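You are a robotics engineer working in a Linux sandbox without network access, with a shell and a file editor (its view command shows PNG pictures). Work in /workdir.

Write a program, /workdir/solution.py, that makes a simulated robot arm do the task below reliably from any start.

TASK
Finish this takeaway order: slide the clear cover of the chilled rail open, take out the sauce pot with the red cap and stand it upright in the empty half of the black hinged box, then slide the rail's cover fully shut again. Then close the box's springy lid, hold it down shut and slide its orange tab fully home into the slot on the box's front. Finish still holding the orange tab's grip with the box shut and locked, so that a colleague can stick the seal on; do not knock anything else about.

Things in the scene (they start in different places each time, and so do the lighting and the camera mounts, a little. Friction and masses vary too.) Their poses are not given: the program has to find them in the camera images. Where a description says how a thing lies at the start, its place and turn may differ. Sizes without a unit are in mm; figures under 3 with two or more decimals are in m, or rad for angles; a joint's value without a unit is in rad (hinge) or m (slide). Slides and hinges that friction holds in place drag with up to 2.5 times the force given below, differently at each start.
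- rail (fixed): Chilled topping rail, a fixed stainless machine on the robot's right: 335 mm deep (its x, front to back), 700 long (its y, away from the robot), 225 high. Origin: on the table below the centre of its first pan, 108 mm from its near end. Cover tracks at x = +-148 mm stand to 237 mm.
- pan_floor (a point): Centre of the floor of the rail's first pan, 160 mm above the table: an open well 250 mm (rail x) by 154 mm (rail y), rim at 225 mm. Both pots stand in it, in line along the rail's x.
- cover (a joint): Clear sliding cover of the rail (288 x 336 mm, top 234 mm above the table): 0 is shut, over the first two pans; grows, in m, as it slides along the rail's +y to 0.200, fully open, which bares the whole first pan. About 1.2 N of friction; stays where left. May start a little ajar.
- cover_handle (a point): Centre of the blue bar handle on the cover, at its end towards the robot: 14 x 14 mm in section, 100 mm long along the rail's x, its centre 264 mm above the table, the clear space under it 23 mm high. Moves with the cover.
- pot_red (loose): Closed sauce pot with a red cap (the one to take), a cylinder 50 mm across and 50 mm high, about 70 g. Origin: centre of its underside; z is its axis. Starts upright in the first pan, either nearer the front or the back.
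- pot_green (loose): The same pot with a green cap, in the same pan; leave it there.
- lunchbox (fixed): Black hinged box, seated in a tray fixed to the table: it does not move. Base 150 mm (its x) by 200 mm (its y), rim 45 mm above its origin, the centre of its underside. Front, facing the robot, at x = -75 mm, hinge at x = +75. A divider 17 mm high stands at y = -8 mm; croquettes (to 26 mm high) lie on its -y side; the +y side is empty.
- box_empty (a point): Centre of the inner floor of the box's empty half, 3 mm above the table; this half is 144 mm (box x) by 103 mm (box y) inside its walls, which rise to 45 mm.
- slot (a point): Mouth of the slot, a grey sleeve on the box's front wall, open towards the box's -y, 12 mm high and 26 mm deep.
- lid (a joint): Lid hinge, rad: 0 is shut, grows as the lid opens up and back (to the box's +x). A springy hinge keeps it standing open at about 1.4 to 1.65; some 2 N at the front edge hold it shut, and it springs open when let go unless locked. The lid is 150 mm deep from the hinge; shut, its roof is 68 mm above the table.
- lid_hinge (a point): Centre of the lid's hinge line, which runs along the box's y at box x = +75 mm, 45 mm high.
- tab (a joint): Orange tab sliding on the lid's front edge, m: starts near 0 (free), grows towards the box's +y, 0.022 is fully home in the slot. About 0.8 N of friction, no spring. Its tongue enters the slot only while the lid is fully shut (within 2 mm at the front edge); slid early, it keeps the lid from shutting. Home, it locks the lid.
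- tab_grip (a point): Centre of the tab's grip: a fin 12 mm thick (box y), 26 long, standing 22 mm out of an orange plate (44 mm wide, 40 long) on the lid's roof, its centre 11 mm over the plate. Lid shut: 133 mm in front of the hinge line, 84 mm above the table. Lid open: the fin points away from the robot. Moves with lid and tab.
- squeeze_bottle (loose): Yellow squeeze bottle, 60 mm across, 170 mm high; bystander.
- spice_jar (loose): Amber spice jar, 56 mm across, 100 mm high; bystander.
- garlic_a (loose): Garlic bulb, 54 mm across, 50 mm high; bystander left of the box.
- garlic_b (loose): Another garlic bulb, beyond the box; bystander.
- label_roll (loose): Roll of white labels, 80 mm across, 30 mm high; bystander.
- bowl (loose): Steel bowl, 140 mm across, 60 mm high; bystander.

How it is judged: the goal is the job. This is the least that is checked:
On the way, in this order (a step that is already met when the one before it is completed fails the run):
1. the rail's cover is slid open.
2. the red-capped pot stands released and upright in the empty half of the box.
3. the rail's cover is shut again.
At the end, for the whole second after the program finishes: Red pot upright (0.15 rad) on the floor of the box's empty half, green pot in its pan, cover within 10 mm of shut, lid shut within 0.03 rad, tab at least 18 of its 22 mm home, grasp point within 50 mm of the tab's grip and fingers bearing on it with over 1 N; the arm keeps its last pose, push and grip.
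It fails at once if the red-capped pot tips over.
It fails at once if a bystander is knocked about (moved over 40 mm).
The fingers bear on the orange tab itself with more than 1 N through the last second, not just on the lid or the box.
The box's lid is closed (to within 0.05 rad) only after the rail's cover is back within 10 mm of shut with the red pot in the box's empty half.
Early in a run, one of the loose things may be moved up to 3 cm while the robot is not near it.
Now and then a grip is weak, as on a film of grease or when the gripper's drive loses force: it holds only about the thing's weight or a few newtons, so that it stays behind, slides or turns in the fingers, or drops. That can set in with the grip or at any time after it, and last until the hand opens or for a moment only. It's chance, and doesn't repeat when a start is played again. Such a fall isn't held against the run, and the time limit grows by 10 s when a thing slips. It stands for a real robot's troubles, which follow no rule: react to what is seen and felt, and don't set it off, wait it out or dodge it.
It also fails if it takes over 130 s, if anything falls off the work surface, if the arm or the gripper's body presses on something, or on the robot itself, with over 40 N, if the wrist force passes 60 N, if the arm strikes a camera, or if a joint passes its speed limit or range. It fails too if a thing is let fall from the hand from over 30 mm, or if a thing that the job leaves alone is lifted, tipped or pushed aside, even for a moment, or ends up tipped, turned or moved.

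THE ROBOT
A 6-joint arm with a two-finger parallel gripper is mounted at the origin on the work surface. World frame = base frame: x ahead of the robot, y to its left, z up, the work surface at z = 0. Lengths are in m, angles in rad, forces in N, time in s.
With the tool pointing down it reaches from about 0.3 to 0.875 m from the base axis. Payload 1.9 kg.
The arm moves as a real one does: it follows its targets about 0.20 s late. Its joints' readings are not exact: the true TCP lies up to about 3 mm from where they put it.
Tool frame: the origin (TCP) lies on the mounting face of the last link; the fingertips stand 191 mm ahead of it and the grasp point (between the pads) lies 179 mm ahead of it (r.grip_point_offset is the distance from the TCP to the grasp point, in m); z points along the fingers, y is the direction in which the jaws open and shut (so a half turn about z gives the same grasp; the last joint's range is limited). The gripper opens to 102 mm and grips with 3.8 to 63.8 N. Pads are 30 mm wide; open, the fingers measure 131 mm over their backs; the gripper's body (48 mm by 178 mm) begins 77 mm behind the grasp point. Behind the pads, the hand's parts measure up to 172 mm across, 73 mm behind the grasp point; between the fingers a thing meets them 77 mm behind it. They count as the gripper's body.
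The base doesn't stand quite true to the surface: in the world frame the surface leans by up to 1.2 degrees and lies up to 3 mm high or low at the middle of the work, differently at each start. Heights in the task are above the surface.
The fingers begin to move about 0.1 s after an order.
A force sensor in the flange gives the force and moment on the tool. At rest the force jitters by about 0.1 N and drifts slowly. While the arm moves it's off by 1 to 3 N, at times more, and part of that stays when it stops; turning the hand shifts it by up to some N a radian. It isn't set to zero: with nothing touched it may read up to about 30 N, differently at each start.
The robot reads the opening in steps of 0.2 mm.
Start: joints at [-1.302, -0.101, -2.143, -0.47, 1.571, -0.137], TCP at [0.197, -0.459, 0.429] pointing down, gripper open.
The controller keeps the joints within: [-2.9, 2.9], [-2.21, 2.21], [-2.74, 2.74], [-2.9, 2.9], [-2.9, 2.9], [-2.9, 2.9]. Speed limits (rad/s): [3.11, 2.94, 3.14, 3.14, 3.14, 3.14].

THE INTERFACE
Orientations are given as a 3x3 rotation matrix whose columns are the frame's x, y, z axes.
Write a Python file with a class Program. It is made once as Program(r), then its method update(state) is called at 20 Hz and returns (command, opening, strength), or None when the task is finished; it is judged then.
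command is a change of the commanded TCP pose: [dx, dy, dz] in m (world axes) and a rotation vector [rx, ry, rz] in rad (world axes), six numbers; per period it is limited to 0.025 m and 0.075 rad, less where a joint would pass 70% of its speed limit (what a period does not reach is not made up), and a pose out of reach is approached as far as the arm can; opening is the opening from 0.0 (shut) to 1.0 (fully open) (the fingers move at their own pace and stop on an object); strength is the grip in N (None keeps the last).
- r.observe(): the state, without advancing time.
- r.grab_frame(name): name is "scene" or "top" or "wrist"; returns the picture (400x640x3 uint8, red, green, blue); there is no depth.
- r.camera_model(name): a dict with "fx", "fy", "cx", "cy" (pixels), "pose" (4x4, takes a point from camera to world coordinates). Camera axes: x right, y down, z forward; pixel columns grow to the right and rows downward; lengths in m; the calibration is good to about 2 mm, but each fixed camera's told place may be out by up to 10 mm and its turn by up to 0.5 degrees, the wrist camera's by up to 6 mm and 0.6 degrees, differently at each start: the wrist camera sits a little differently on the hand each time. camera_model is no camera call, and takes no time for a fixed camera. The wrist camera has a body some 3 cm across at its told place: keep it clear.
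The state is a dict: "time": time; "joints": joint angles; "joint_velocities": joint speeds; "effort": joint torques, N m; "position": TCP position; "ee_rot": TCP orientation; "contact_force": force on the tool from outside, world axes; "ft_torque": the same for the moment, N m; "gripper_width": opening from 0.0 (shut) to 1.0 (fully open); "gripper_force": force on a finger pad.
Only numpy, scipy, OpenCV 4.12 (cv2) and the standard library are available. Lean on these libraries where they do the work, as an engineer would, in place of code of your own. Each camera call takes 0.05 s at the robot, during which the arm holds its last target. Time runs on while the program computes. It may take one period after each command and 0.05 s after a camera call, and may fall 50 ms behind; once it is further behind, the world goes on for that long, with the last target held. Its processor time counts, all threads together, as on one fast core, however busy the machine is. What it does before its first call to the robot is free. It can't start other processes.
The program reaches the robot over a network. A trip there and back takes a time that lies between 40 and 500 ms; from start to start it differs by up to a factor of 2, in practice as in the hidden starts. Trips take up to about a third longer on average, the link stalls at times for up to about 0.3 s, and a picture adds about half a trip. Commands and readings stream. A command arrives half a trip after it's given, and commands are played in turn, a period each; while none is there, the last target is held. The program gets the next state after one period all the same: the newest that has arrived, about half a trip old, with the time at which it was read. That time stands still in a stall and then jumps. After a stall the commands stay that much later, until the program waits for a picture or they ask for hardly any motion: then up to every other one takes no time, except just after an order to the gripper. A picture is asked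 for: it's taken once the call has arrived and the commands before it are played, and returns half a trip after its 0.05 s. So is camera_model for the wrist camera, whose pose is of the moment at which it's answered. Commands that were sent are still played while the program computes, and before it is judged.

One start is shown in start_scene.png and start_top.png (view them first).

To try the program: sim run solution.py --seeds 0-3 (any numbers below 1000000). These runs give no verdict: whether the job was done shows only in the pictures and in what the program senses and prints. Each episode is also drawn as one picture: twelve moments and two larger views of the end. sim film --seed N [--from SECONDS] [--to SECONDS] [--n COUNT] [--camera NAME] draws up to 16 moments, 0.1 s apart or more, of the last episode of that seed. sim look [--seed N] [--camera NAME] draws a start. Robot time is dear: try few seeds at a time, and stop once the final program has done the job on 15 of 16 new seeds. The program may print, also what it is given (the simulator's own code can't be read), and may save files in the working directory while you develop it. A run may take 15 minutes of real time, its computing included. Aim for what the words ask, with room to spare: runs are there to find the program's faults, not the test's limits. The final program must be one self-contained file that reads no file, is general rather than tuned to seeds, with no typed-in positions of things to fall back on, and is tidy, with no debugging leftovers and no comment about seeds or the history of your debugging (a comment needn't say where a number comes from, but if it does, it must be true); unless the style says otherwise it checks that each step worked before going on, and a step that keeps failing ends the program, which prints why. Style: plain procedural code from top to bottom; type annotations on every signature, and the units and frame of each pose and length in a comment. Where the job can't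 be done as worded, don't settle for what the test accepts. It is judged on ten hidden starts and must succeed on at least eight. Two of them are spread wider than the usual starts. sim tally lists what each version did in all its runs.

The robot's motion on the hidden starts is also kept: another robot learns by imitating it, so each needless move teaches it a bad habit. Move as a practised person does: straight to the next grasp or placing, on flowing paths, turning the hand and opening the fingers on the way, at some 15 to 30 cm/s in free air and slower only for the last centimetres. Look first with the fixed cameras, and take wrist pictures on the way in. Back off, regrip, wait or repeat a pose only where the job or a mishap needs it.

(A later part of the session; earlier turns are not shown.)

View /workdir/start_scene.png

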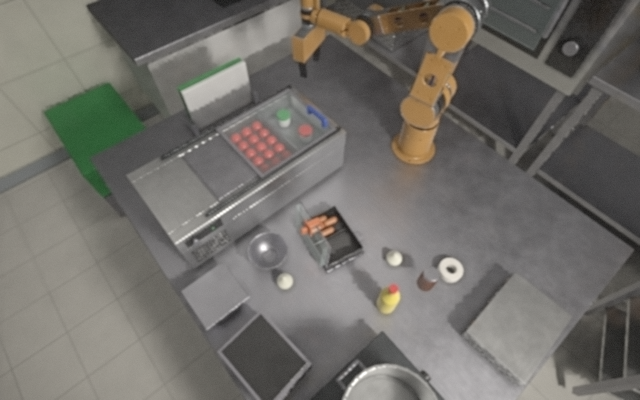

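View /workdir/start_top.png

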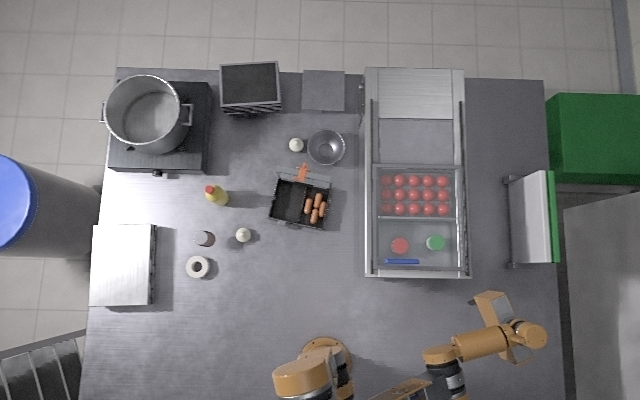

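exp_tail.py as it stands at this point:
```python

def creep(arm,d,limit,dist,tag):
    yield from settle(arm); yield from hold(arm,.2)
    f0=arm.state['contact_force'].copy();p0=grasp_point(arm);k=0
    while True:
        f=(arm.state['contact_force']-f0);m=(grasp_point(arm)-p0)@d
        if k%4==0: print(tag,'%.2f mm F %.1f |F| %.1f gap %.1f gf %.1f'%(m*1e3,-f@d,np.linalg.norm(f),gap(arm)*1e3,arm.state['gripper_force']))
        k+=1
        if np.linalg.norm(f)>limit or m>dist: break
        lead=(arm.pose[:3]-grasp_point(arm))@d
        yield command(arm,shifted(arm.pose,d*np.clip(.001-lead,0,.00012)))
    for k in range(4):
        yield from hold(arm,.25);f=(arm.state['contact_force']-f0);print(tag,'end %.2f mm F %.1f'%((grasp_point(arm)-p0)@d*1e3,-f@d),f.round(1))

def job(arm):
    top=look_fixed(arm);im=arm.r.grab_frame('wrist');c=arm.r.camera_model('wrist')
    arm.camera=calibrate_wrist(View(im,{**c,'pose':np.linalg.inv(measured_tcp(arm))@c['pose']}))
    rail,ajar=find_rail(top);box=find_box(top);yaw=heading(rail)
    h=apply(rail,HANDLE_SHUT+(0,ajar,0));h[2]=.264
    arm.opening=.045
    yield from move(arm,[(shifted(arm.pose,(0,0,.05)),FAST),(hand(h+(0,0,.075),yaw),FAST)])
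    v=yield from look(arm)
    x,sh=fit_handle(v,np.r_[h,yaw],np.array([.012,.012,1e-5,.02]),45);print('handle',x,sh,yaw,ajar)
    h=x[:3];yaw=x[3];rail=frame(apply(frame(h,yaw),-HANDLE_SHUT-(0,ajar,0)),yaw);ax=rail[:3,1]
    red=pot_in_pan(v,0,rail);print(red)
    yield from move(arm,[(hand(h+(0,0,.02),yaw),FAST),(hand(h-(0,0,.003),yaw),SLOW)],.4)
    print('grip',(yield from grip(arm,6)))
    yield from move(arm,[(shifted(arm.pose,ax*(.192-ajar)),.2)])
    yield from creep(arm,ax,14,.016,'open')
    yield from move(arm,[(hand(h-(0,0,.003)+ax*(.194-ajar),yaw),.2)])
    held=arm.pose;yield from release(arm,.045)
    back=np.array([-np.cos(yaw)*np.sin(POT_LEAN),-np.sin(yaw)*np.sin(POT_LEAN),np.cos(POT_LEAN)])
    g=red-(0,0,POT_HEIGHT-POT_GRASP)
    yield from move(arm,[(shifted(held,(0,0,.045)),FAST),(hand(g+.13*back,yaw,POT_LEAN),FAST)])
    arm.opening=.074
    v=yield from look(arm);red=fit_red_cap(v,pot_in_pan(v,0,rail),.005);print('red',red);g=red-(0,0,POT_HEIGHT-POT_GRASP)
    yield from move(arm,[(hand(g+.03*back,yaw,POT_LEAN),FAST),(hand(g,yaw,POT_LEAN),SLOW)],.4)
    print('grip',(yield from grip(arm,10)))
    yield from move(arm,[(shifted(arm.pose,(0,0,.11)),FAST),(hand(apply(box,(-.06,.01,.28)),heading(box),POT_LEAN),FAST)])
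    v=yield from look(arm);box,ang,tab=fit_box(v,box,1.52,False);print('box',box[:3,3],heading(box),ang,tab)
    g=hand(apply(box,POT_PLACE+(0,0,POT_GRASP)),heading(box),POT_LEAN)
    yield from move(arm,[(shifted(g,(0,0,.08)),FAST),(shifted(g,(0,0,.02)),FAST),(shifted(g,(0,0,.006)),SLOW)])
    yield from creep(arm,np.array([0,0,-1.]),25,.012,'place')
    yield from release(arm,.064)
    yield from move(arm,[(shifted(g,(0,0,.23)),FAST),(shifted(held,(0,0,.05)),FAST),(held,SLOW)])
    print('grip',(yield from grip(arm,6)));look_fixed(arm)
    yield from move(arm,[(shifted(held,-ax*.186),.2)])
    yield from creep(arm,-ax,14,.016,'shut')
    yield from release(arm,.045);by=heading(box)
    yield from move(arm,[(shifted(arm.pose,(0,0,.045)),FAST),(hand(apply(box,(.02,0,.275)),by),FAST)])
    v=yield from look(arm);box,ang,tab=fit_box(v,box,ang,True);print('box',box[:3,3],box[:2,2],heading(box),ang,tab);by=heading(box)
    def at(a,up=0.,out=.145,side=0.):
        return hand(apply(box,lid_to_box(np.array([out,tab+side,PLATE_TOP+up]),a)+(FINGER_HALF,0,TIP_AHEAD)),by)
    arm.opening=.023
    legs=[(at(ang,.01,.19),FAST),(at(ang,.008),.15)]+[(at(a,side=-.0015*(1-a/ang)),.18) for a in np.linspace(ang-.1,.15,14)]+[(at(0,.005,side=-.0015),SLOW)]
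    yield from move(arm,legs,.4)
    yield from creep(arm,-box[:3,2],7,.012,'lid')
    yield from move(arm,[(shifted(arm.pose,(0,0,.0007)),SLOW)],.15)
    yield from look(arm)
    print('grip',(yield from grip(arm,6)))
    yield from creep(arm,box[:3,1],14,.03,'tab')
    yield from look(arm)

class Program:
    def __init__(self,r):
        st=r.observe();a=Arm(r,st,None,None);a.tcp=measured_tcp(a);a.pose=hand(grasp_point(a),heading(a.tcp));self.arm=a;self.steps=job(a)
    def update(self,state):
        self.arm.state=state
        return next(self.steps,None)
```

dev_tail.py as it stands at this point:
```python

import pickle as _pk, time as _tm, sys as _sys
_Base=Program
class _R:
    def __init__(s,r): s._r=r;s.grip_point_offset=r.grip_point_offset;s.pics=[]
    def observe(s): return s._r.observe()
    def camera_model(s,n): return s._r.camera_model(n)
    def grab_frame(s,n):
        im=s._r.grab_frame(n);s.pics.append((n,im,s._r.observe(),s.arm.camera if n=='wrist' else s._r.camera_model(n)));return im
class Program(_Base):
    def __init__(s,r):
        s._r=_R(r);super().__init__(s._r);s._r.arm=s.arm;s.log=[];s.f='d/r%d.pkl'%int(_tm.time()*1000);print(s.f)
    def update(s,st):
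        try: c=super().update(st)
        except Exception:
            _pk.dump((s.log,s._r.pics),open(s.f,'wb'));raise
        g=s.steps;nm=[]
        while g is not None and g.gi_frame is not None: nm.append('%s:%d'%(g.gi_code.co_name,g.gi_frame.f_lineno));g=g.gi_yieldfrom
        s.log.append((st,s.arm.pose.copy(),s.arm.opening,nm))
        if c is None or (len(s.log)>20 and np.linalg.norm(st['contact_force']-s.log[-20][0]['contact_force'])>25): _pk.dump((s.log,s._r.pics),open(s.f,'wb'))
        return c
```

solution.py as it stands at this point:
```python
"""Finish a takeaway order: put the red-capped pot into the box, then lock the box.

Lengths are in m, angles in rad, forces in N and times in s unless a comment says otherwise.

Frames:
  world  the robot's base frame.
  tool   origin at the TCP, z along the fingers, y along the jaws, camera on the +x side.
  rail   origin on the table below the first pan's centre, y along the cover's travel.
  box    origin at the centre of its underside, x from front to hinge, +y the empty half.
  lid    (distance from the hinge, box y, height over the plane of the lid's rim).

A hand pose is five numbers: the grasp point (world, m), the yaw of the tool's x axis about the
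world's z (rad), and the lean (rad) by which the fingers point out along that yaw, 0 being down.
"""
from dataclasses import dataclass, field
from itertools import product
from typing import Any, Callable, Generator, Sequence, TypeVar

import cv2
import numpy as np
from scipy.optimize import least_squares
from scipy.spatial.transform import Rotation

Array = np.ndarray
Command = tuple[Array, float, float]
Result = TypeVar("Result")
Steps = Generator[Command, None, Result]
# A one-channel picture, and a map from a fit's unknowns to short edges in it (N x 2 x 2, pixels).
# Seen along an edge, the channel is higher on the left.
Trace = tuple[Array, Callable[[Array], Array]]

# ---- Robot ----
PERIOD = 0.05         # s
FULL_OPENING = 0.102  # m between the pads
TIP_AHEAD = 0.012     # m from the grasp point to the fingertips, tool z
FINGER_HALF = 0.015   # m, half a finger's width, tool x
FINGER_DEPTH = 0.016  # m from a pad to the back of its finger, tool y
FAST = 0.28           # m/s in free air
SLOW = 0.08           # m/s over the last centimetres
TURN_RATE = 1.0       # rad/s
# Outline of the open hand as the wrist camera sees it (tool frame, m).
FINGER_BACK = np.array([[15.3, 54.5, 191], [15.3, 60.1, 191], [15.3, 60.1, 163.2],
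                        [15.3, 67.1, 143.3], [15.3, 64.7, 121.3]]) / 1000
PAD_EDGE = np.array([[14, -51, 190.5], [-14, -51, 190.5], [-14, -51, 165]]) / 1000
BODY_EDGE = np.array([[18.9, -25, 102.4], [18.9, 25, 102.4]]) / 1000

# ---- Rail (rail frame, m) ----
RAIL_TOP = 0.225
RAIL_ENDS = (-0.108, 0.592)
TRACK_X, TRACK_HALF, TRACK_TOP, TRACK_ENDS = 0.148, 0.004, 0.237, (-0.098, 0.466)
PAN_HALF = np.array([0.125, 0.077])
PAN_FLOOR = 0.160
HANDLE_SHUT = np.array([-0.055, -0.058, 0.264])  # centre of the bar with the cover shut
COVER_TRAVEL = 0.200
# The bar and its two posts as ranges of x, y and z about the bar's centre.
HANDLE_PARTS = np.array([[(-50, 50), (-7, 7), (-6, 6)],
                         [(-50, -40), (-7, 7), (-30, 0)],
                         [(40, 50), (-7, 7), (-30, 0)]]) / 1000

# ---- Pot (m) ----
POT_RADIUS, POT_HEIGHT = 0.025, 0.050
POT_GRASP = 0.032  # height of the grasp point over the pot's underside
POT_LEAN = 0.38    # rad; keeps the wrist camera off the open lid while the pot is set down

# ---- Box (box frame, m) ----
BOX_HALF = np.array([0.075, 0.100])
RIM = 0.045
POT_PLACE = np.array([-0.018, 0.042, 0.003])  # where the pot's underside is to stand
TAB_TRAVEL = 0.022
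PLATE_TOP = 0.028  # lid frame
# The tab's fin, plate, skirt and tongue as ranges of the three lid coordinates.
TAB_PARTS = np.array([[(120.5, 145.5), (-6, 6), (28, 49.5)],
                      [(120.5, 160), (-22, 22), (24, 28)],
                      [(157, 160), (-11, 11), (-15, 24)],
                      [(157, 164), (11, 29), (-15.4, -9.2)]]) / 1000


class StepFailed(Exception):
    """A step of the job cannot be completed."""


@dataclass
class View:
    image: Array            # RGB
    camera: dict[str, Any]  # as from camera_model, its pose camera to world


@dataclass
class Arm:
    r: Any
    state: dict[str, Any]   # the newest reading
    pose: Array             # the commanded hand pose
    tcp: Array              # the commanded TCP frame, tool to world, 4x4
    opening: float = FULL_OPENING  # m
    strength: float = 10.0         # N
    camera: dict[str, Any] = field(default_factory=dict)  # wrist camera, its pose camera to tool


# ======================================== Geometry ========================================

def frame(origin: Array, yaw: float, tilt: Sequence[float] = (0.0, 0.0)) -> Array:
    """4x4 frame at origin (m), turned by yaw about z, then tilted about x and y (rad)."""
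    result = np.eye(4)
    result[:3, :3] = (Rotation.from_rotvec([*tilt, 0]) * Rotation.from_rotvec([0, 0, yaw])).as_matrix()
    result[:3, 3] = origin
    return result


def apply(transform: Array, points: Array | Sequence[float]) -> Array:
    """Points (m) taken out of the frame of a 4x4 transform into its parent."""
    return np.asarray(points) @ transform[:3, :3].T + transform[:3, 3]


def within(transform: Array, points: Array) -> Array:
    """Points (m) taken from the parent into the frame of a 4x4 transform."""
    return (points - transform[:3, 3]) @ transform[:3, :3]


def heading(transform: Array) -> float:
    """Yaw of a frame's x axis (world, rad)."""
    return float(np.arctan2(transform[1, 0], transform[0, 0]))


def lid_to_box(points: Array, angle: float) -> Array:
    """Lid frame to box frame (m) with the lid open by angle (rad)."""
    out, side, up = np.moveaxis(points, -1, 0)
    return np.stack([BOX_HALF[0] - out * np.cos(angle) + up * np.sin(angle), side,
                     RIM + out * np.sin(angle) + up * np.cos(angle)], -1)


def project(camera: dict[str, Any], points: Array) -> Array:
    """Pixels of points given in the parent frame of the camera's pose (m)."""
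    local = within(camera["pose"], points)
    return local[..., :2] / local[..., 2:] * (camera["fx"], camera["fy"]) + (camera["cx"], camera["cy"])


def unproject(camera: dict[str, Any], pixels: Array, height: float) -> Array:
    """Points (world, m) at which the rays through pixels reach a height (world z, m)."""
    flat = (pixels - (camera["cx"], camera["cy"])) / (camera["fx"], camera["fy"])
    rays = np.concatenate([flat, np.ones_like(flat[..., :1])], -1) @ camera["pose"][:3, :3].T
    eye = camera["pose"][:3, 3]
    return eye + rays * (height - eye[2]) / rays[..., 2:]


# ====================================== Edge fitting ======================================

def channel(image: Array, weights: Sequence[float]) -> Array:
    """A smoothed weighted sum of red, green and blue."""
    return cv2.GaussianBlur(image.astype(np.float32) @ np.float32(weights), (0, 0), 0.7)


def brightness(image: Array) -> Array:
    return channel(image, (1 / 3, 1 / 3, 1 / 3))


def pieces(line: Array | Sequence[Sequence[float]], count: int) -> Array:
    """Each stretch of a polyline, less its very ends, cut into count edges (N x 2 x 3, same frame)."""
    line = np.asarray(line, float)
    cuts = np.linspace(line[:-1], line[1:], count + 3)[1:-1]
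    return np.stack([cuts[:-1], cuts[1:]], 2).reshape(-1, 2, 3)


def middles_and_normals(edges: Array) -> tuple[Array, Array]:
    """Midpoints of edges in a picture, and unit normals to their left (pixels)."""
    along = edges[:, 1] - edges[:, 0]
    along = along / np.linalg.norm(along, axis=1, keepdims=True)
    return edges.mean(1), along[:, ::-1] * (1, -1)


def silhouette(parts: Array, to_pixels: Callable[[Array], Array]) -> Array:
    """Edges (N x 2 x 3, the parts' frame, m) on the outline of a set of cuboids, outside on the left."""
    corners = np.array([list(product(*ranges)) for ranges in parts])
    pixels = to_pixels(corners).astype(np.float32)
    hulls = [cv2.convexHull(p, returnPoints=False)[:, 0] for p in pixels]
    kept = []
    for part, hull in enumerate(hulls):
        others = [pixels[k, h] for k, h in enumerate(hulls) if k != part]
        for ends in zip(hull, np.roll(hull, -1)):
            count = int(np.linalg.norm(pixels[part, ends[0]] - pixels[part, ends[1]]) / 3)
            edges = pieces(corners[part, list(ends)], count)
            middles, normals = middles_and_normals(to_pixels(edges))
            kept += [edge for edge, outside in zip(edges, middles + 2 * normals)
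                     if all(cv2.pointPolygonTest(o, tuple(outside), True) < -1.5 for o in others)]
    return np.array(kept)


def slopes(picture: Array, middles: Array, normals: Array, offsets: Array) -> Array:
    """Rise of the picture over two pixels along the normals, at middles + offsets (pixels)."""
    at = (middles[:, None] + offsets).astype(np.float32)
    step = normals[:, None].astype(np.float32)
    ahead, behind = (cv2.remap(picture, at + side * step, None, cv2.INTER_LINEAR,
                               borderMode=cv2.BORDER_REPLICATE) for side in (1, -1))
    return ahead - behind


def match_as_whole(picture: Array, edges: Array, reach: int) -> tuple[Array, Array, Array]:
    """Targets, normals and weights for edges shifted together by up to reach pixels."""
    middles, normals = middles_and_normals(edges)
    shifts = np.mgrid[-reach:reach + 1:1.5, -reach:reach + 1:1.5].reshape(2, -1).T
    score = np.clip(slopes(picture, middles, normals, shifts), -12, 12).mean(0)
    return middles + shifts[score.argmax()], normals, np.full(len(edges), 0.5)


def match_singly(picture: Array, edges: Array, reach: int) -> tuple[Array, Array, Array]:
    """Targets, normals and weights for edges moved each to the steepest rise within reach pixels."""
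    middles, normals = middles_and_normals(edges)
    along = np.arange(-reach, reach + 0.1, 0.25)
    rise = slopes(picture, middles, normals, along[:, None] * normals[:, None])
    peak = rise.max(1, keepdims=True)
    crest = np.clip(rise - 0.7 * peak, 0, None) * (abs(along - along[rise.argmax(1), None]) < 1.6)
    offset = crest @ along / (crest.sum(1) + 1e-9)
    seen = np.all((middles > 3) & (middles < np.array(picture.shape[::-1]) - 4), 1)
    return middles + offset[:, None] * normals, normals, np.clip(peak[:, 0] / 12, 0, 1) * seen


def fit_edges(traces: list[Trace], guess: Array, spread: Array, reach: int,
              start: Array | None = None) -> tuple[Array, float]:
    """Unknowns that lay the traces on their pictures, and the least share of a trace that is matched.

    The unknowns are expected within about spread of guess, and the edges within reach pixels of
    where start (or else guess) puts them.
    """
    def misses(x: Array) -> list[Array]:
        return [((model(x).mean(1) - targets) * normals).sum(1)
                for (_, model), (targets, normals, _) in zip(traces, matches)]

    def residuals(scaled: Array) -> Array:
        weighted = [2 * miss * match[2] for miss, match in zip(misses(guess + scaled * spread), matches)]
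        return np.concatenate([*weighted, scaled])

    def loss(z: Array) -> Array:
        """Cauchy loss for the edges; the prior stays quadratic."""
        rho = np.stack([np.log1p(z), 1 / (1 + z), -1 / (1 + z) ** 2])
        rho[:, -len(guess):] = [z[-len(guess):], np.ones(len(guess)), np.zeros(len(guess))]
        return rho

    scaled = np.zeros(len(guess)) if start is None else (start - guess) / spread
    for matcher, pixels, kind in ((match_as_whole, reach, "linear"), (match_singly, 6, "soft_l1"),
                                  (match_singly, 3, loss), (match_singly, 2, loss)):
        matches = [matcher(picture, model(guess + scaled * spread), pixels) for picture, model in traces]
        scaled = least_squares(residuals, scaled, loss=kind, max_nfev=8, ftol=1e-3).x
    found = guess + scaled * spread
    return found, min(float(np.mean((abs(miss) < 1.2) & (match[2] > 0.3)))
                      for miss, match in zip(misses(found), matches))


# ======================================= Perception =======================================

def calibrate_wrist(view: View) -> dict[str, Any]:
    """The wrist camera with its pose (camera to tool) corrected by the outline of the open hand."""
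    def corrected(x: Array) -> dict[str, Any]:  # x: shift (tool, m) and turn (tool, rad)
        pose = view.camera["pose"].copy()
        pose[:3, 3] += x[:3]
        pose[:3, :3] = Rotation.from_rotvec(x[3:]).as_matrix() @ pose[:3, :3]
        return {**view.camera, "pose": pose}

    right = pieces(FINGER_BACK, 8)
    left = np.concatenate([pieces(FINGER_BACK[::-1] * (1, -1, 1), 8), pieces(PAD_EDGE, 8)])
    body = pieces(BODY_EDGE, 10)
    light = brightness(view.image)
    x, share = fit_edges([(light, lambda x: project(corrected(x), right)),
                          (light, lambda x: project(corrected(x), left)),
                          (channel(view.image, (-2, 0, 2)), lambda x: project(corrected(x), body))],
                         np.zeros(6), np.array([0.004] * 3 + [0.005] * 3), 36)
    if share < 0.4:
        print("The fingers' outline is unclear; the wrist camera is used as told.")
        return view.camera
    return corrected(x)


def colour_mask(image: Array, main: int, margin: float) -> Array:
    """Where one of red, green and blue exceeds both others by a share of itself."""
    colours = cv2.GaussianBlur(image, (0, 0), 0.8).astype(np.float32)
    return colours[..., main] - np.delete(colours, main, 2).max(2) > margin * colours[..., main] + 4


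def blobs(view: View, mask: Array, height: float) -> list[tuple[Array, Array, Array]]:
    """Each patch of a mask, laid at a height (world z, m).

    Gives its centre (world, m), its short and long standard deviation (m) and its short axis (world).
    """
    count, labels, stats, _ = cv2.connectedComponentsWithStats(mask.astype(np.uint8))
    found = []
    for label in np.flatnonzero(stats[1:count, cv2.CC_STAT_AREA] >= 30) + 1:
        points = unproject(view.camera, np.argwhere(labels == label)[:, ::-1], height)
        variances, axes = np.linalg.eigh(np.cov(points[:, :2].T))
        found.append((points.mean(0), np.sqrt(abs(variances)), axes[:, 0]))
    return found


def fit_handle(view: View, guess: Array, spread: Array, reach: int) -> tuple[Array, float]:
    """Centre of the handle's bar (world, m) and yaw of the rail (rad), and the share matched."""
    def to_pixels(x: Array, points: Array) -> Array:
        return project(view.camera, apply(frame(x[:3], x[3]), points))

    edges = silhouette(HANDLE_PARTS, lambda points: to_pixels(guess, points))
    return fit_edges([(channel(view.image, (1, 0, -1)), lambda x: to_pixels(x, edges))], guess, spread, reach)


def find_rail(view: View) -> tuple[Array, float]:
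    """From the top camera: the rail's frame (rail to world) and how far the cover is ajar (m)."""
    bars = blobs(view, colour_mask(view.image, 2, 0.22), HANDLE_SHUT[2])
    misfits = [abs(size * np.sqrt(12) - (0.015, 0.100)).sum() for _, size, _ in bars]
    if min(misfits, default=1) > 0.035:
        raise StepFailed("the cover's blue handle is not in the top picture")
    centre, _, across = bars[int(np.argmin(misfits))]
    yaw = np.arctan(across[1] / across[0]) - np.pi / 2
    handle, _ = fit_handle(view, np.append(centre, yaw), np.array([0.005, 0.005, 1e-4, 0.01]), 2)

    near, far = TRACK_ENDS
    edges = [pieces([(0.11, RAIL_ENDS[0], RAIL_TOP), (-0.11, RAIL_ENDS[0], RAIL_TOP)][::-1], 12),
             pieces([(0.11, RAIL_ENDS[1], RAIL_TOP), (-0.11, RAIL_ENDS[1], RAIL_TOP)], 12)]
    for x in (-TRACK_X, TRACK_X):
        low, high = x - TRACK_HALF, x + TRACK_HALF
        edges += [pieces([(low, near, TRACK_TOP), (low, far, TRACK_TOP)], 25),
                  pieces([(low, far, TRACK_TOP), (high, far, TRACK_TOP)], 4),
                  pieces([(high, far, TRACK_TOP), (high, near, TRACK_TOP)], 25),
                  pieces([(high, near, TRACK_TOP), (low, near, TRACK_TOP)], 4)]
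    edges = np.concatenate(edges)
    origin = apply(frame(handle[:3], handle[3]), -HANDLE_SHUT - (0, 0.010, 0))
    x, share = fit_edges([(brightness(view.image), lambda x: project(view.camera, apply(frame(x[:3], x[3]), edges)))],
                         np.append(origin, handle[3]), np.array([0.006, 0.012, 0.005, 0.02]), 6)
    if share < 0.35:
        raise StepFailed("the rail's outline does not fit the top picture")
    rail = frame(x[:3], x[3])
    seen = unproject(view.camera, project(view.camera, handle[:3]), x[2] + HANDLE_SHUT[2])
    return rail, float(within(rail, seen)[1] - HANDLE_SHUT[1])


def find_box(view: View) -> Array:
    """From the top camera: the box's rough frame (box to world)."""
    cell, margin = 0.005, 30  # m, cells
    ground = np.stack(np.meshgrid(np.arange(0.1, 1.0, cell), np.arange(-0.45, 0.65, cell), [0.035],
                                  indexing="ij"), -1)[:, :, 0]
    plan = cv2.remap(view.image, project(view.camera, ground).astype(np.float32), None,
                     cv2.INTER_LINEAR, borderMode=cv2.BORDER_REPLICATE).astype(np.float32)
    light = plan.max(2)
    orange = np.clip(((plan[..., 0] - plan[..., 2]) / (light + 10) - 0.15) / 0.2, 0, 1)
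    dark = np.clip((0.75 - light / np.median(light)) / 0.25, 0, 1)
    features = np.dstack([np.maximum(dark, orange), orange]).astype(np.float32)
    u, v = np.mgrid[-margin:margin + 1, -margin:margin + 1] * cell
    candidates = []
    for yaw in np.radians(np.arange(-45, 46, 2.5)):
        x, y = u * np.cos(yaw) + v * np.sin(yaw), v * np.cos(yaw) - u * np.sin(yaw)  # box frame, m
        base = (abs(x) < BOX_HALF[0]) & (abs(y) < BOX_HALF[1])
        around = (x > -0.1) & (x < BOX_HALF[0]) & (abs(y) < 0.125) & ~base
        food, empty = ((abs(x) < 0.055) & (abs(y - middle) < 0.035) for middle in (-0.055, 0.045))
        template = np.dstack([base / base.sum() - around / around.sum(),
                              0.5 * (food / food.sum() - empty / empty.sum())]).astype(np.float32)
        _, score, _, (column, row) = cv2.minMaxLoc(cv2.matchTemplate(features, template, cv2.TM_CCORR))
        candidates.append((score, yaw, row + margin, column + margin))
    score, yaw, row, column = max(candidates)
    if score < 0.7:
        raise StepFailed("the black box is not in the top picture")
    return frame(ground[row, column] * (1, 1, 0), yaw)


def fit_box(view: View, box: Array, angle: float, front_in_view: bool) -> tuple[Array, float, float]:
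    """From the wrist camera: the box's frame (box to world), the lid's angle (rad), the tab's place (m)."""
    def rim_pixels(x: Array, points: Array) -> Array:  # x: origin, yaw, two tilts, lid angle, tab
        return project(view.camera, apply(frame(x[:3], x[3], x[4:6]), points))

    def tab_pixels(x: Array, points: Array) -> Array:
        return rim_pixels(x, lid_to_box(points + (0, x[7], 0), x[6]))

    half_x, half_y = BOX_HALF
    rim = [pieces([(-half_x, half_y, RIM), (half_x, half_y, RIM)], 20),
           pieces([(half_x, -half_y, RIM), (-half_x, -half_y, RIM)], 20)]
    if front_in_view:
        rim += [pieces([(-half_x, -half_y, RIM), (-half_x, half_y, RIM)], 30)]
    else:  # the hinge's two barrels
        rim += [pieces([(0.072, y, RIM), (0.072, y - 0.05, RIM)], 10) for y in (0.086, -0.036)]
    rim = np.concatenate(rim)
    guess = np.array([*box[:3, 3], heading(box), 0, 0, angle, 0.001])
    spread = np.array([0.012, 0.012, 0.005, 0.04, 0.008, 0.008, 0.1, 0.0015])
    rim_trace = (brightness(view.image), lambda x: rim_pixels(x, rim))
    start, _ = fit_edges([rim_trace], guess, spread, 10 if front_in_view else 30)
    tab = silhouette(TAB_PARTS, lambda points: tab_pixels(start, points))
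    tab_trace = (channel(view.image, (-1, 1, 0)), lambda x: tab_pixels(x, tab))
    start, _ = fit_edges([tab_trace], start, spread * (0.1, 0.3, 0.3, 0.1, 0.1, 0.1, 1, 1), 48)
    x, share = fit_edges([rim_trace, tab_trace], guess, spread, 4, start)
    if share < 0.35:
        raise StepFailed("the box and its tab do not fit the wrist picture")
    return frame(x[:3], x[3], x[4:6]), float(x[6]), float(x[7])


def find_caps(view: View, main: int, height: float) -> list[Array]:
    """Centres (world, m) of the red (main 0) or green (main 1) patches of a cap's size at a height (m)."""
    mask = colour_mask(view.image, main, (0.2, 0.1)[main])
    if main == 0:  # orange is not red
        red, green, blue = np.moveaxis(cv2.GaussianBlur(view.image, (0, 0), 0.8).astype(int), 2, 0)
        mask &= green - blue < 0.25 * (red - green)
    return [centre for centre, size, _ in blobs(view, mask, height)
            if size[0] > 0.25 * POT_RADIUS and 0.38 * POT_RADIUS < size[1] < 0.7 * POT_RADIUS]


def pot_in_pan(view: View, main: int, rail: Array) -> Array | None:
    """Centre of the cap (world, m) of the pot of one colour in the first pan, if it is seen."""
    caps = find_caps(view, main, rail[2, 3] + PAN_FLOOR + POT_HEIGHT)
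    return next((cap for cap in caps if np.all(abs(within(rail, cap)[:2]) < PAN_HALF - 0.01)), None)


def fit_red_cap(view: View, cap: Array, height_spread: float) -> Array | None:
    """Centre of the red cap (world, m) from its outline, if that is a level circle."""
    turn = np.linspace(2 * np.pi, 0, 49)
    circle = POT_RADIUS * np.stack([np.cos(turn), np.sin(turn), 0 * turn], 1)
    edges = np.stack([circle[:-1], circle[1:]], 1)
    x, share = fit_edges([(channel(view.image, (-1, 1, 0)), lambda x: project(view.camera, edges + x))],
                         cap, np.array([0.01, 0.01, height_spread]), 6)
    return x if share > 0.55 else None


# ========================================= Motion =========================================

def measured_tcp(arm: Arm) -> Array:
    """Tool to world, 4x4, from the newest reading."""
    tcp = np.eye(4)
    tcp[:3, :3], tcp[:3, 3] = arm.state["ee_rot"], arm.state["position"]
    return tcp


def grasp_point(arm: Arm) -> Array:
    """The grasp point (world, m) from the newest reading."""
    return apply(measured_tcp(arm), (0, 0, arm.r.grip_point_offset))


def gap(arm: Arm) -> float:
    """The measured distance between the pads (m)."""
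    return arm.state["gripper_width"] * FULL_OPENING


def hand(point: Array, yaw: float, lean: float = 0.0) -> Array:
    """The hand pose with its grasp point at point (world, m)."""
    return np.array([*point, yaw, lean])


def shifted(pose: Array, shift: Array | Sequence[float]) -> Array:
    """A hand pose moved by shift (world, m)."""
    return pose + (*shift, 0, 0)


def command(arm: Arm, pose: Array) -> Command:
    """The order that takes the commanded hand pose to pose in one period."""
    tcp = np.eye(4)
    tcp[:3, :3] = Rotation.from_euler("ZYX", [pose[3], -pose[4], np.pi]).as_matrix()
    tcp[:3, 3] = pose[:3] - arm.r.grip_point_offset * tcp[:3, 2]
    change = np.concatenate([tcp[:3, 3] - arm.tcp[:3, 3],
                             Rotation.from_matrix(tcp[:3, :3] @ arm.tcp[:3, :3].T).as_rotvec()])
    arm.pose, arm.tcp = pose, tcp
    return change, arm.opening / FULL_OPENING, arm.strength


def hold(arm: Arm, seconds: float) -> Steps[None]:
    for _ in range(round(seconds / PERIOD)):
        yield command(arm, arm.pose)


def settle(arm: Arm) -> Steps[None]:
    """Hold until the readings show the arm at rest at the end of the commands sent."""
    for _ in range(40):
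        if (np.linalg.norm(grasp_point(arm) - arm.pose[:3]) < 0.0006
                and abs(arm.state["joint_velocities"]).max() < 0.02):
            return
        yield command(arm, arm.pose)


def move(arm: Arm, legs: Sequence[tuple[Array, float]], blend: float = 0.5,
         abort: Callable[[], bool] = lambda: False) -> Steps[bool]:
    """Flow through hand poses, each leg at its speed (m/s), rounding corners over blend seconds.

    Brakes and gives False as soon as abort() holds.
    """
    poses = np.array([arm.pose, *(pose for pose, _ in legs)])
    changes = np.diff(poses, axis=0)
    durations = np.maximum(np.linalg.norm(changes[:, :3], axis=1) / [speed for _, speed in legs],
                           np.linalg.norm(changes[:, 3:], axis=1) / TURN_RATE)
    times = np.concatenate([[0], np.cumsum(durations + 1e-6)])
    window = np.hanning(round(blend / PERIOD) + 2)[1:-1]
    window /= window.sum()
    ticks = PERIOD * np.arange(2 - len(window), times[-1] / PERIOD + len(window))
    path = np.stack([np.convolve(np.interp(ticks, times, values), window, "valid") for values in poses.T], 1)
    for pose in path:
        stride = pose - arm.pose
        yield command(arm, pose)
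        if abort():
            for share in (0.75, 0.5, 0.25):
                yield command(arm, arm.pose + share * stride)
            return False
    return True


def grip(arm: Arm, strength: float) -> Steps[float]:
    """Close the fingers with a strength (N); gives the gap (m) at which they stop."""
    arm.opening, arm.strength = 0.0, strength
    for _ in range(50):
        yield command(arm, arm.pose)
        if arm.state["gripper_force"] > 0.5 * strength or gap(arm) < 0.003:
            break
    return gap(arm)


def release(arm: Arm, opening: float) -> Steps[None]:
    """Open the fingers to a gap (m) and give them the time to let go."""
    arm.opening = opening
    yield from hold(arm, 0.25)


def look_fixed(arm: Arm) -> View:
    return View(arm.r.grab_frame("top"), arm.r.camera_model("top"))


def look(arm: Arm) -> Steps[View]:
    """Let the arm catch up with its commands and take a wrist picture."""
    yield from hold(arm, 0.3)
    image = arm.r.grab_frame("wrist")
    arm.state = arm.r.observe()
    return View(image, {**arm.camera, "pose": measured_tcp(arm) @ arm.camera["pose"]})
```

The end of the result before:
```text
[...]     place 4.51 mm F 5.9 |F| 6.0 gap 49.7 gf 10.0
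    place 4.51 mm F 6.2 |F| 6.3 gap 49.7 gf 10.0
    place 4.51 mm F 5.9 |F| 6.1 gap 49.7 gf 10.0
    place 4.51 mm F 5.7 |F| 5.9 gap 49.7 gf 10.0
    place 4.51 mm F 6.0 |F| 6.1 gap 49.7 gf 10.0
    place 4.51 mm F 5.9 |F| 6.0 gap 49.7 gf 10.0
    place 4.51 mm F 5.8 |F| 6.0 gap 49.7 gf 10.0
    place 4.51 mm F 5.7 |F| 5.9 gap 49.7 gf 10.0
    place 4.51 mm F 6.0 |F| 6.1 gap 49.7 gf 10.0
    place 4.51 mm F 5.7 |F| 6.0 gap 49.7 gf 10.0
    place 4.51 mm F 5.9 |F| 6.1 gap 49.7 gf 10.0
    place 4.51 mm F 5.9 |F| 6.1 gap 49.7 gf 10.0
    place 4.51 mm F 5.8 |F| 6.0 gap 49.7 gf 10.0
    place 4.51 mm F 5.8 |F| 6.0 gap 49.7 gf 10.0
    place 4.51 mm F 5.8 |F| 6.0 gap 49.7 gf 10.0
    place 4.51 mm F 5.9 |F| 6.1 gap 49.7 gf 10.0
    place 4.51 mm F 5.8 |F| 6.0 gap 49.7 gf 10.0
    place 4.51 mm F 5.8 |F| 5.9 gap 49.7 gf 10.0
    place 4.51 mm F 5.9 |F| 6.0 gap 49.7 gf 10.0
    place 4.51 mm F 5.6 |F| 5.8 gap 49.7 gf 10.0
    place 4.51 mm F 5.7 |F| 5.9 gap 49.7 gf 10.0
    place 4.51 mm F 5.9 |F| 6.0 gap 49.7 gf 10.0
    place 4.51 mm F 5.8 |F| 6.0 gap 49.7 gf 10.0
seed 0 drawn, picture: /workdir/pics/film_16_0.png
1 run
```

```bash
cd /workdir; python3 - <<'E'
s=open('exp_tail.py').read()
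s=s.replace("yield from settle(arm); yield from hold(arm,.2)","yield from hold(arm,1.2);print(tag,'drift',((grasp_point(arm)-arm.pose[:3])*1e3).round(2));arm.tcp=measured_tcp(arm);yield from hold(arm,.8)")
s=s.replace("k%4==0","k%(3 if tag=='lid' else 14)==0").replace("m>dist:","m>dist or k>350 or gap(arm)>g0+.002:").replace(";k=0",";k=0;g0=gap(arm)")
s=s.replace("    yield from creep(arm,ax,14,.016,'open')\n","").replace("25,.012,'place'","25,.009,'place'")
s=s.replace("for k in range(4)","for k in range(3)")
open('exp_tail.py','w').write(s)
s=open('core.py').read()
s=s.replace("    arm.state = arm.r.observe()\n","    arm.state = arm.r.observe()\n    print('look drift',((grasp_point(arm)-arm.pose[:3])*1e3).round(2),abs(arm.state['joint_velocities']).max().round(3))\n    arm.tcp = measured_tcp(arm)\n")
open('core.py','w').write(s)
s=open('dev_tail.py').read().replace("if c is None or","if c is None or len(s.log)==2000 or");open('dev_tail.py','w').write(s)
E
cat core.py exp_tail.py dev_tail.py > ex2.py; sim run ex2.py --seeds 1-1
```

```text
seed 1: ran (96.23 s, 0.4 s of it while the program computed)
  peaks (forces smoothed over 0.04 s; joint_speed as a share of its limit): {'wrist_N': 14.67, 'joint_speed': 0.32}
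  printed:
    d/r1799218250763.pkl
    look drift [-0.48 -1.02  0.77] 0.007
    handle [ 0.43615327 -0.28856304  0.26399941 -1.49698935] 0.7699115044247787 -1.4949528433738928 0.00886209156878396
    [ 0.48295964 -0.4029827   0.20999941]
    grip 0.014045508042369554
    look drift [ 0.88  0.73 -0.21] 0.006
    red [ 0.48180298 -0.40357729  0.2113656 ]
    grip 0.04991557473519027
    look drift [-0.12 -1.24  0.38] 0.008
    box [ 0.59833649  0.17510747 -0.00326634] -0.21836044081916337 1.4221950369407241 0.00317889220787406
    place drift [-0.15  1.11 -0.31]
    place 0.00 mm F 0.0 |F| 0.0 gap 49.9 gf 10.0
    place -0.35 mm F 0.1 |F| 0.6 gap 49.9 gf 10.0
    place 1.15 mm F -0.2 |F| 0.4 gap 49.9 gf 10.0
    place 2.53 mm F -0.0 |F| 0.3 gap 49.9 gf 10.0
    place 3.38 mm F 3.4 |F| 3.5 gap 49.9 gf 10.0
    place 3.56 mm F 7.2 |F| 7.6 gap 49.9 gf 9.9
    place 3.62 mm F 8.2 |F| 8.6 gap 49.9 gf 10.0
    place 3.62 mm F 8.1 |F| 8.4 gap 49.9 gf 10.0
    place 3.62 mm F 8.1 |F| 8.4 gap 49.9 gf 10.0
    place 3.62 mm F 8.2 |F| 8.5 gap 49.9 gf 10.0
    place 3.62 mm F 8.0 |F| 8.3 gap 49.9 gf 10.0
    place 3.62 mm F 8.2 |F| 8.5 gap 49.9 gf 10.0
    place 3.62 mm F 8.0 |F| 8.3 gap 49.9 gf 10.0
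    place 3.62 mm F 8.0 |F| 8.3 gap 49.9 gf 10.0
    place 3.62 mm F 8.1 |F| 8.4 gap 49.9 gf 10.0
    place 3.62 mm F 7.8 |F| 8.2 gap 49.9 gf 10.0
    place 3.62 mm F 8.2 |F| 8.5 gap 49.9 gf 10.0
    place 3.62 mm F 8.1 |F| 8.3 gap 49.9 gf 10.0
    place 3.62 mm F 8.1 |F| 8.4 gap 49.9 gf 10.0
    place 3.62 mm F 8.0 |F| 8.3 gap 49.9 gf 10.0
    place 3.62 mm F 8.1 |F| 8.4 gap 49.9 gf 10.0
    place 3.62 mm F 7.9 |F| 8.2 gap 49.9 gf 10.0
    place 3.62 mm F 8.1 |F| 8.4 gap 49.9 gf 10.0
    place 3.62 mm F 8.1 |F| 8.4 gap 49.9 gf 10.0
    place 3.62 mm F 8.3 |F| 8.6 gap 49.9 gf 10.0
    place 3.62 mm F 8.3 |F| 8.6 gap 49.9 gf 10.0
    place end 3.62 mm F 8.2 [-1.6 -1.7  8.2]
    place end 3.62 mm F 8.1 [-1.6 -1.7  8.1]
    place end 3.62 mm F 8.4 [-1.6 -2.   8.4]
    grip 0.014045508042369554
    shut drift [ 2.2  -0.59  2.41]
    shut 0.00 mm F 0.0 |F| 0.0 gap 14.0 gf 5.9
    shut 0.54 mm F -0.3 |F| 0.8 gap 14.0 gf 5.9
    shut 1.36 mm F -0.5 |F| 0.8 gap 14.0 gf 5.9
    shut 2.08 mm F 0.1 |F| 1.2 gap 14.0 gf 5.9
    shut 2.92 mm F 0.0 |F| 1.0 gap 14.0 gf 5.9
    shut 3.70 mm F 0.5 |F| 1.4 gap 14.0 gf 5.9
    shut 4.58 mm F 0.1 |F| 1.1 gap 14.0 gf 5.9
    shut 5.35 mm F 0.1 |F| 1.7 gap 14.0 gf 5.9
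    shut 6.17 mm F -0.1 |F| 1.9 gap 14.0 gf 5.9
    shut 6.98 mm F 0.0 |F| 1.2 gap 14.0 gf 5.9
    shut 7.76 mm F -0.0 |F| 1.6 gap 14.0 gf 5.9
    shut 8.51 mm F -0.4 |F| 1.8 gap 14.0 gf 5.9
    shut 9.28 mm F -0.2 |F| 2.0 gap 14.0 gf 5.9
    shut 10.00 mm F -0.1 |F| 1.8 gap 14.0 gf 5.9
    shut 10.76 mm F 0.0 |F| 2.1 gap 14.0 gf 5.9
    shut 11.54 mm F -0.0 |F| 2.5 gap 14.0 gf 5.9
    shut 12.23 mm F -0.2 |F| 2.3 gap 14.0 gf 5.9
    shut 12.68 mm F 8.1 |F| 9.3 gap 14.0 gf 5.9
    shut 12.90 mm F 9.3 |F| 11.0 gap 14.5 gf 5.9
    shut 13.11 mm F 9.5 |F| 11.2 gap 14.9 gf 5.9
    shut 13.31 mm F 9.4 |F| 11.2 gap 15.3 gf 5.9
    shut 13.50 mm F 9.0 |F| 11.0 gap 15.8 gf 5.9
    shut 13.67 mm F 9.1 |F| 11.0 gap 16.0 gf 5.9
    shut end 13.76 mm F 9.0 [ 9.3 -3.7 -5. ]
    shut end 13.82 mm F 8.9 [ 9.2 -3.6 -4.8]
    shut end 13.83 mm F 8.9 [ 9.1 -3.5 -4.6]
    look drift [-1.74 -1.58 -2.1 ] 0.006
    box [ 0.59123549  0.17517057 -0.00567769] [0.00747898 0.00379941] -0.21848288114672407 1.4723891375280242 0.0018300604787979953
    lid drift [0.56 0.58 0.24]
    lid 0.00 mm F 0.0 |F| 0.0 gap 22.9 gf 2.7
    lid 0.00 mm F 0.1 |F| 0.1 gap 22.9 gf 2.7
    lid 0.00 mm F 0.1 |F| 0.2 gap 22.9 gf 2.7
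    lid 0.00 mm F 0.2 |F| 0.2 gap 22.9 gf 2.7
    lid -0.02 mm F -0.2 |F| 0.5 gap 22.9 gf 2.7
    lid 0.10 mm F 1.1 |F| 2.0 gap 22.9 gf 3.3
    lid 0.22 mm F 2.4 |F| 3.5 gap 22.9 gf 4.0
    lid 0.23 mm F 2.7 |F| 4.0 gap 22.9 gf 4.1
    lid 0.26 mm F 3.0 |F| 4.5 gap 22.9 gf 4.3
    lid 0.34 mm F 3.8 |F| 5.4 gap 22.9 gf 4.7
    lid 0.38 mm F 4.4 |F| 6.2 gap 22.9 gf 5.0
    lid 0.39 mm F 4.3 |F| 6.2 gap 22.9 gf 5.0
    lid 0.41 mm F 4.6 |F| 6.7 gap 22.9 gf 5.2
    lid end 0.47 mm F 5.3 [-5.2  0.9  5.3]
    lid end 0.49 mm F 5.8 [-5.5  1.   5.8]
    lid end 0.49 mm F 5.6 [-5.4  1.2  5.6]
    look drift [0.56 0.69 0.31] 0.002
    grip 0.022904982346018045
    tab drift [0.45 0.66 0.49]
    tab 0.00 mm F 0.0 |F| 0.0 gap 16.4 gf 6.7
    tab -0.03 mm F -0.1 |F| 0.7 gap 12.1 gf 9.7
    tab 0.04 mm F 0.8 |F| 1.8 gap 12.1 gf 9.6
    tab 0.05 mm F 0.7 |F| 2.0 gap 12.1 gf 9.6
    tab 0.05 mm F 0.8 |F| 1.9 gap 12.1 gf 9.6
    tab 0.05 mm F 0.8 |F| 2.1 gap 12.1 gf 9.6
    tab 0.05 mm F 0.7 |F| 2.0 gap 12.1 gf 9.6
    tab 0.05 mm F 0.5 |F| 1.9 gap 12.1 gf 9.6
    tab 0.05 mm F 0.7 |F| 2.0 gap 12.1 gf 9.6
    tab 0.05 mm F 0.7 |F| 1.8 gap 12.1 gf 9.6
    tab 0.05 mm F 0.8 |F| 2.0 gap 12.1 gf 9.6
    tab 0.05 mm F 0.4 |F| 1.7 gap 12.1 gf 9.6
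    tab 0.05 mm F 0.5 |F| 1.8 gap 12.1 gf 9.6
    tab 0.05 mm F 1.0 |F| 1.8 gap 12.1 gf 9.6
    tab 0.05 mm F 0.6 |F| 1.9 gap 12.1 gf 9.6
    tab 0.05 mm F 0.6 |F| 1.9 gap 12.1 gf 9.6
    tab 0.05 mm F 0.9 |F| 1.9 gap 12.1 gf 9.6
    tab 0.05 mm F 0.7 |F| 2.2 gap 12.1 gf 9.6
    tab 0.05 mm F 0.7 |F| 2.0 gap 12.1 gf 9.6
    tab 0.05 mm F 0.3 |F| 1.9 gap 12.1 gf 9.6
    tab 0.05 mm F 0.8 |F| 2.0 gap 12.1 gf 9.6
    tab 0.05 mm F 0.6 |F| 2.0 gap 12.1 gf 9.6
    tab 0.05 mm F 0.6 |F| 1.9 gap 12.1 gf 9.6
    tab 0.05 mm F 0.5 |F| 1.9 gap 12.1 gf 9.6
    tab 0.05 mm F 0.6 |F| 1.9 gap 12.1 gf 9.6
    tab 0.05 mm F 0.6 |F| 1.9 gap 12.1 gf 9.6
    tab end 0.05 mm F 0.7 [-1.9 -0.3  0.5]
    tab end 0.05 mm F 0.5 [-1.6 -0.1  0.6]
    tab end 0.05 mm F 0.7 [-1.4 -0.4  0.6]
    look drift [ 0.02 -1.03  0.38] 0.002
seed 1 drawn, picture: /workdir/pics/film_17_1.png
1 run
```

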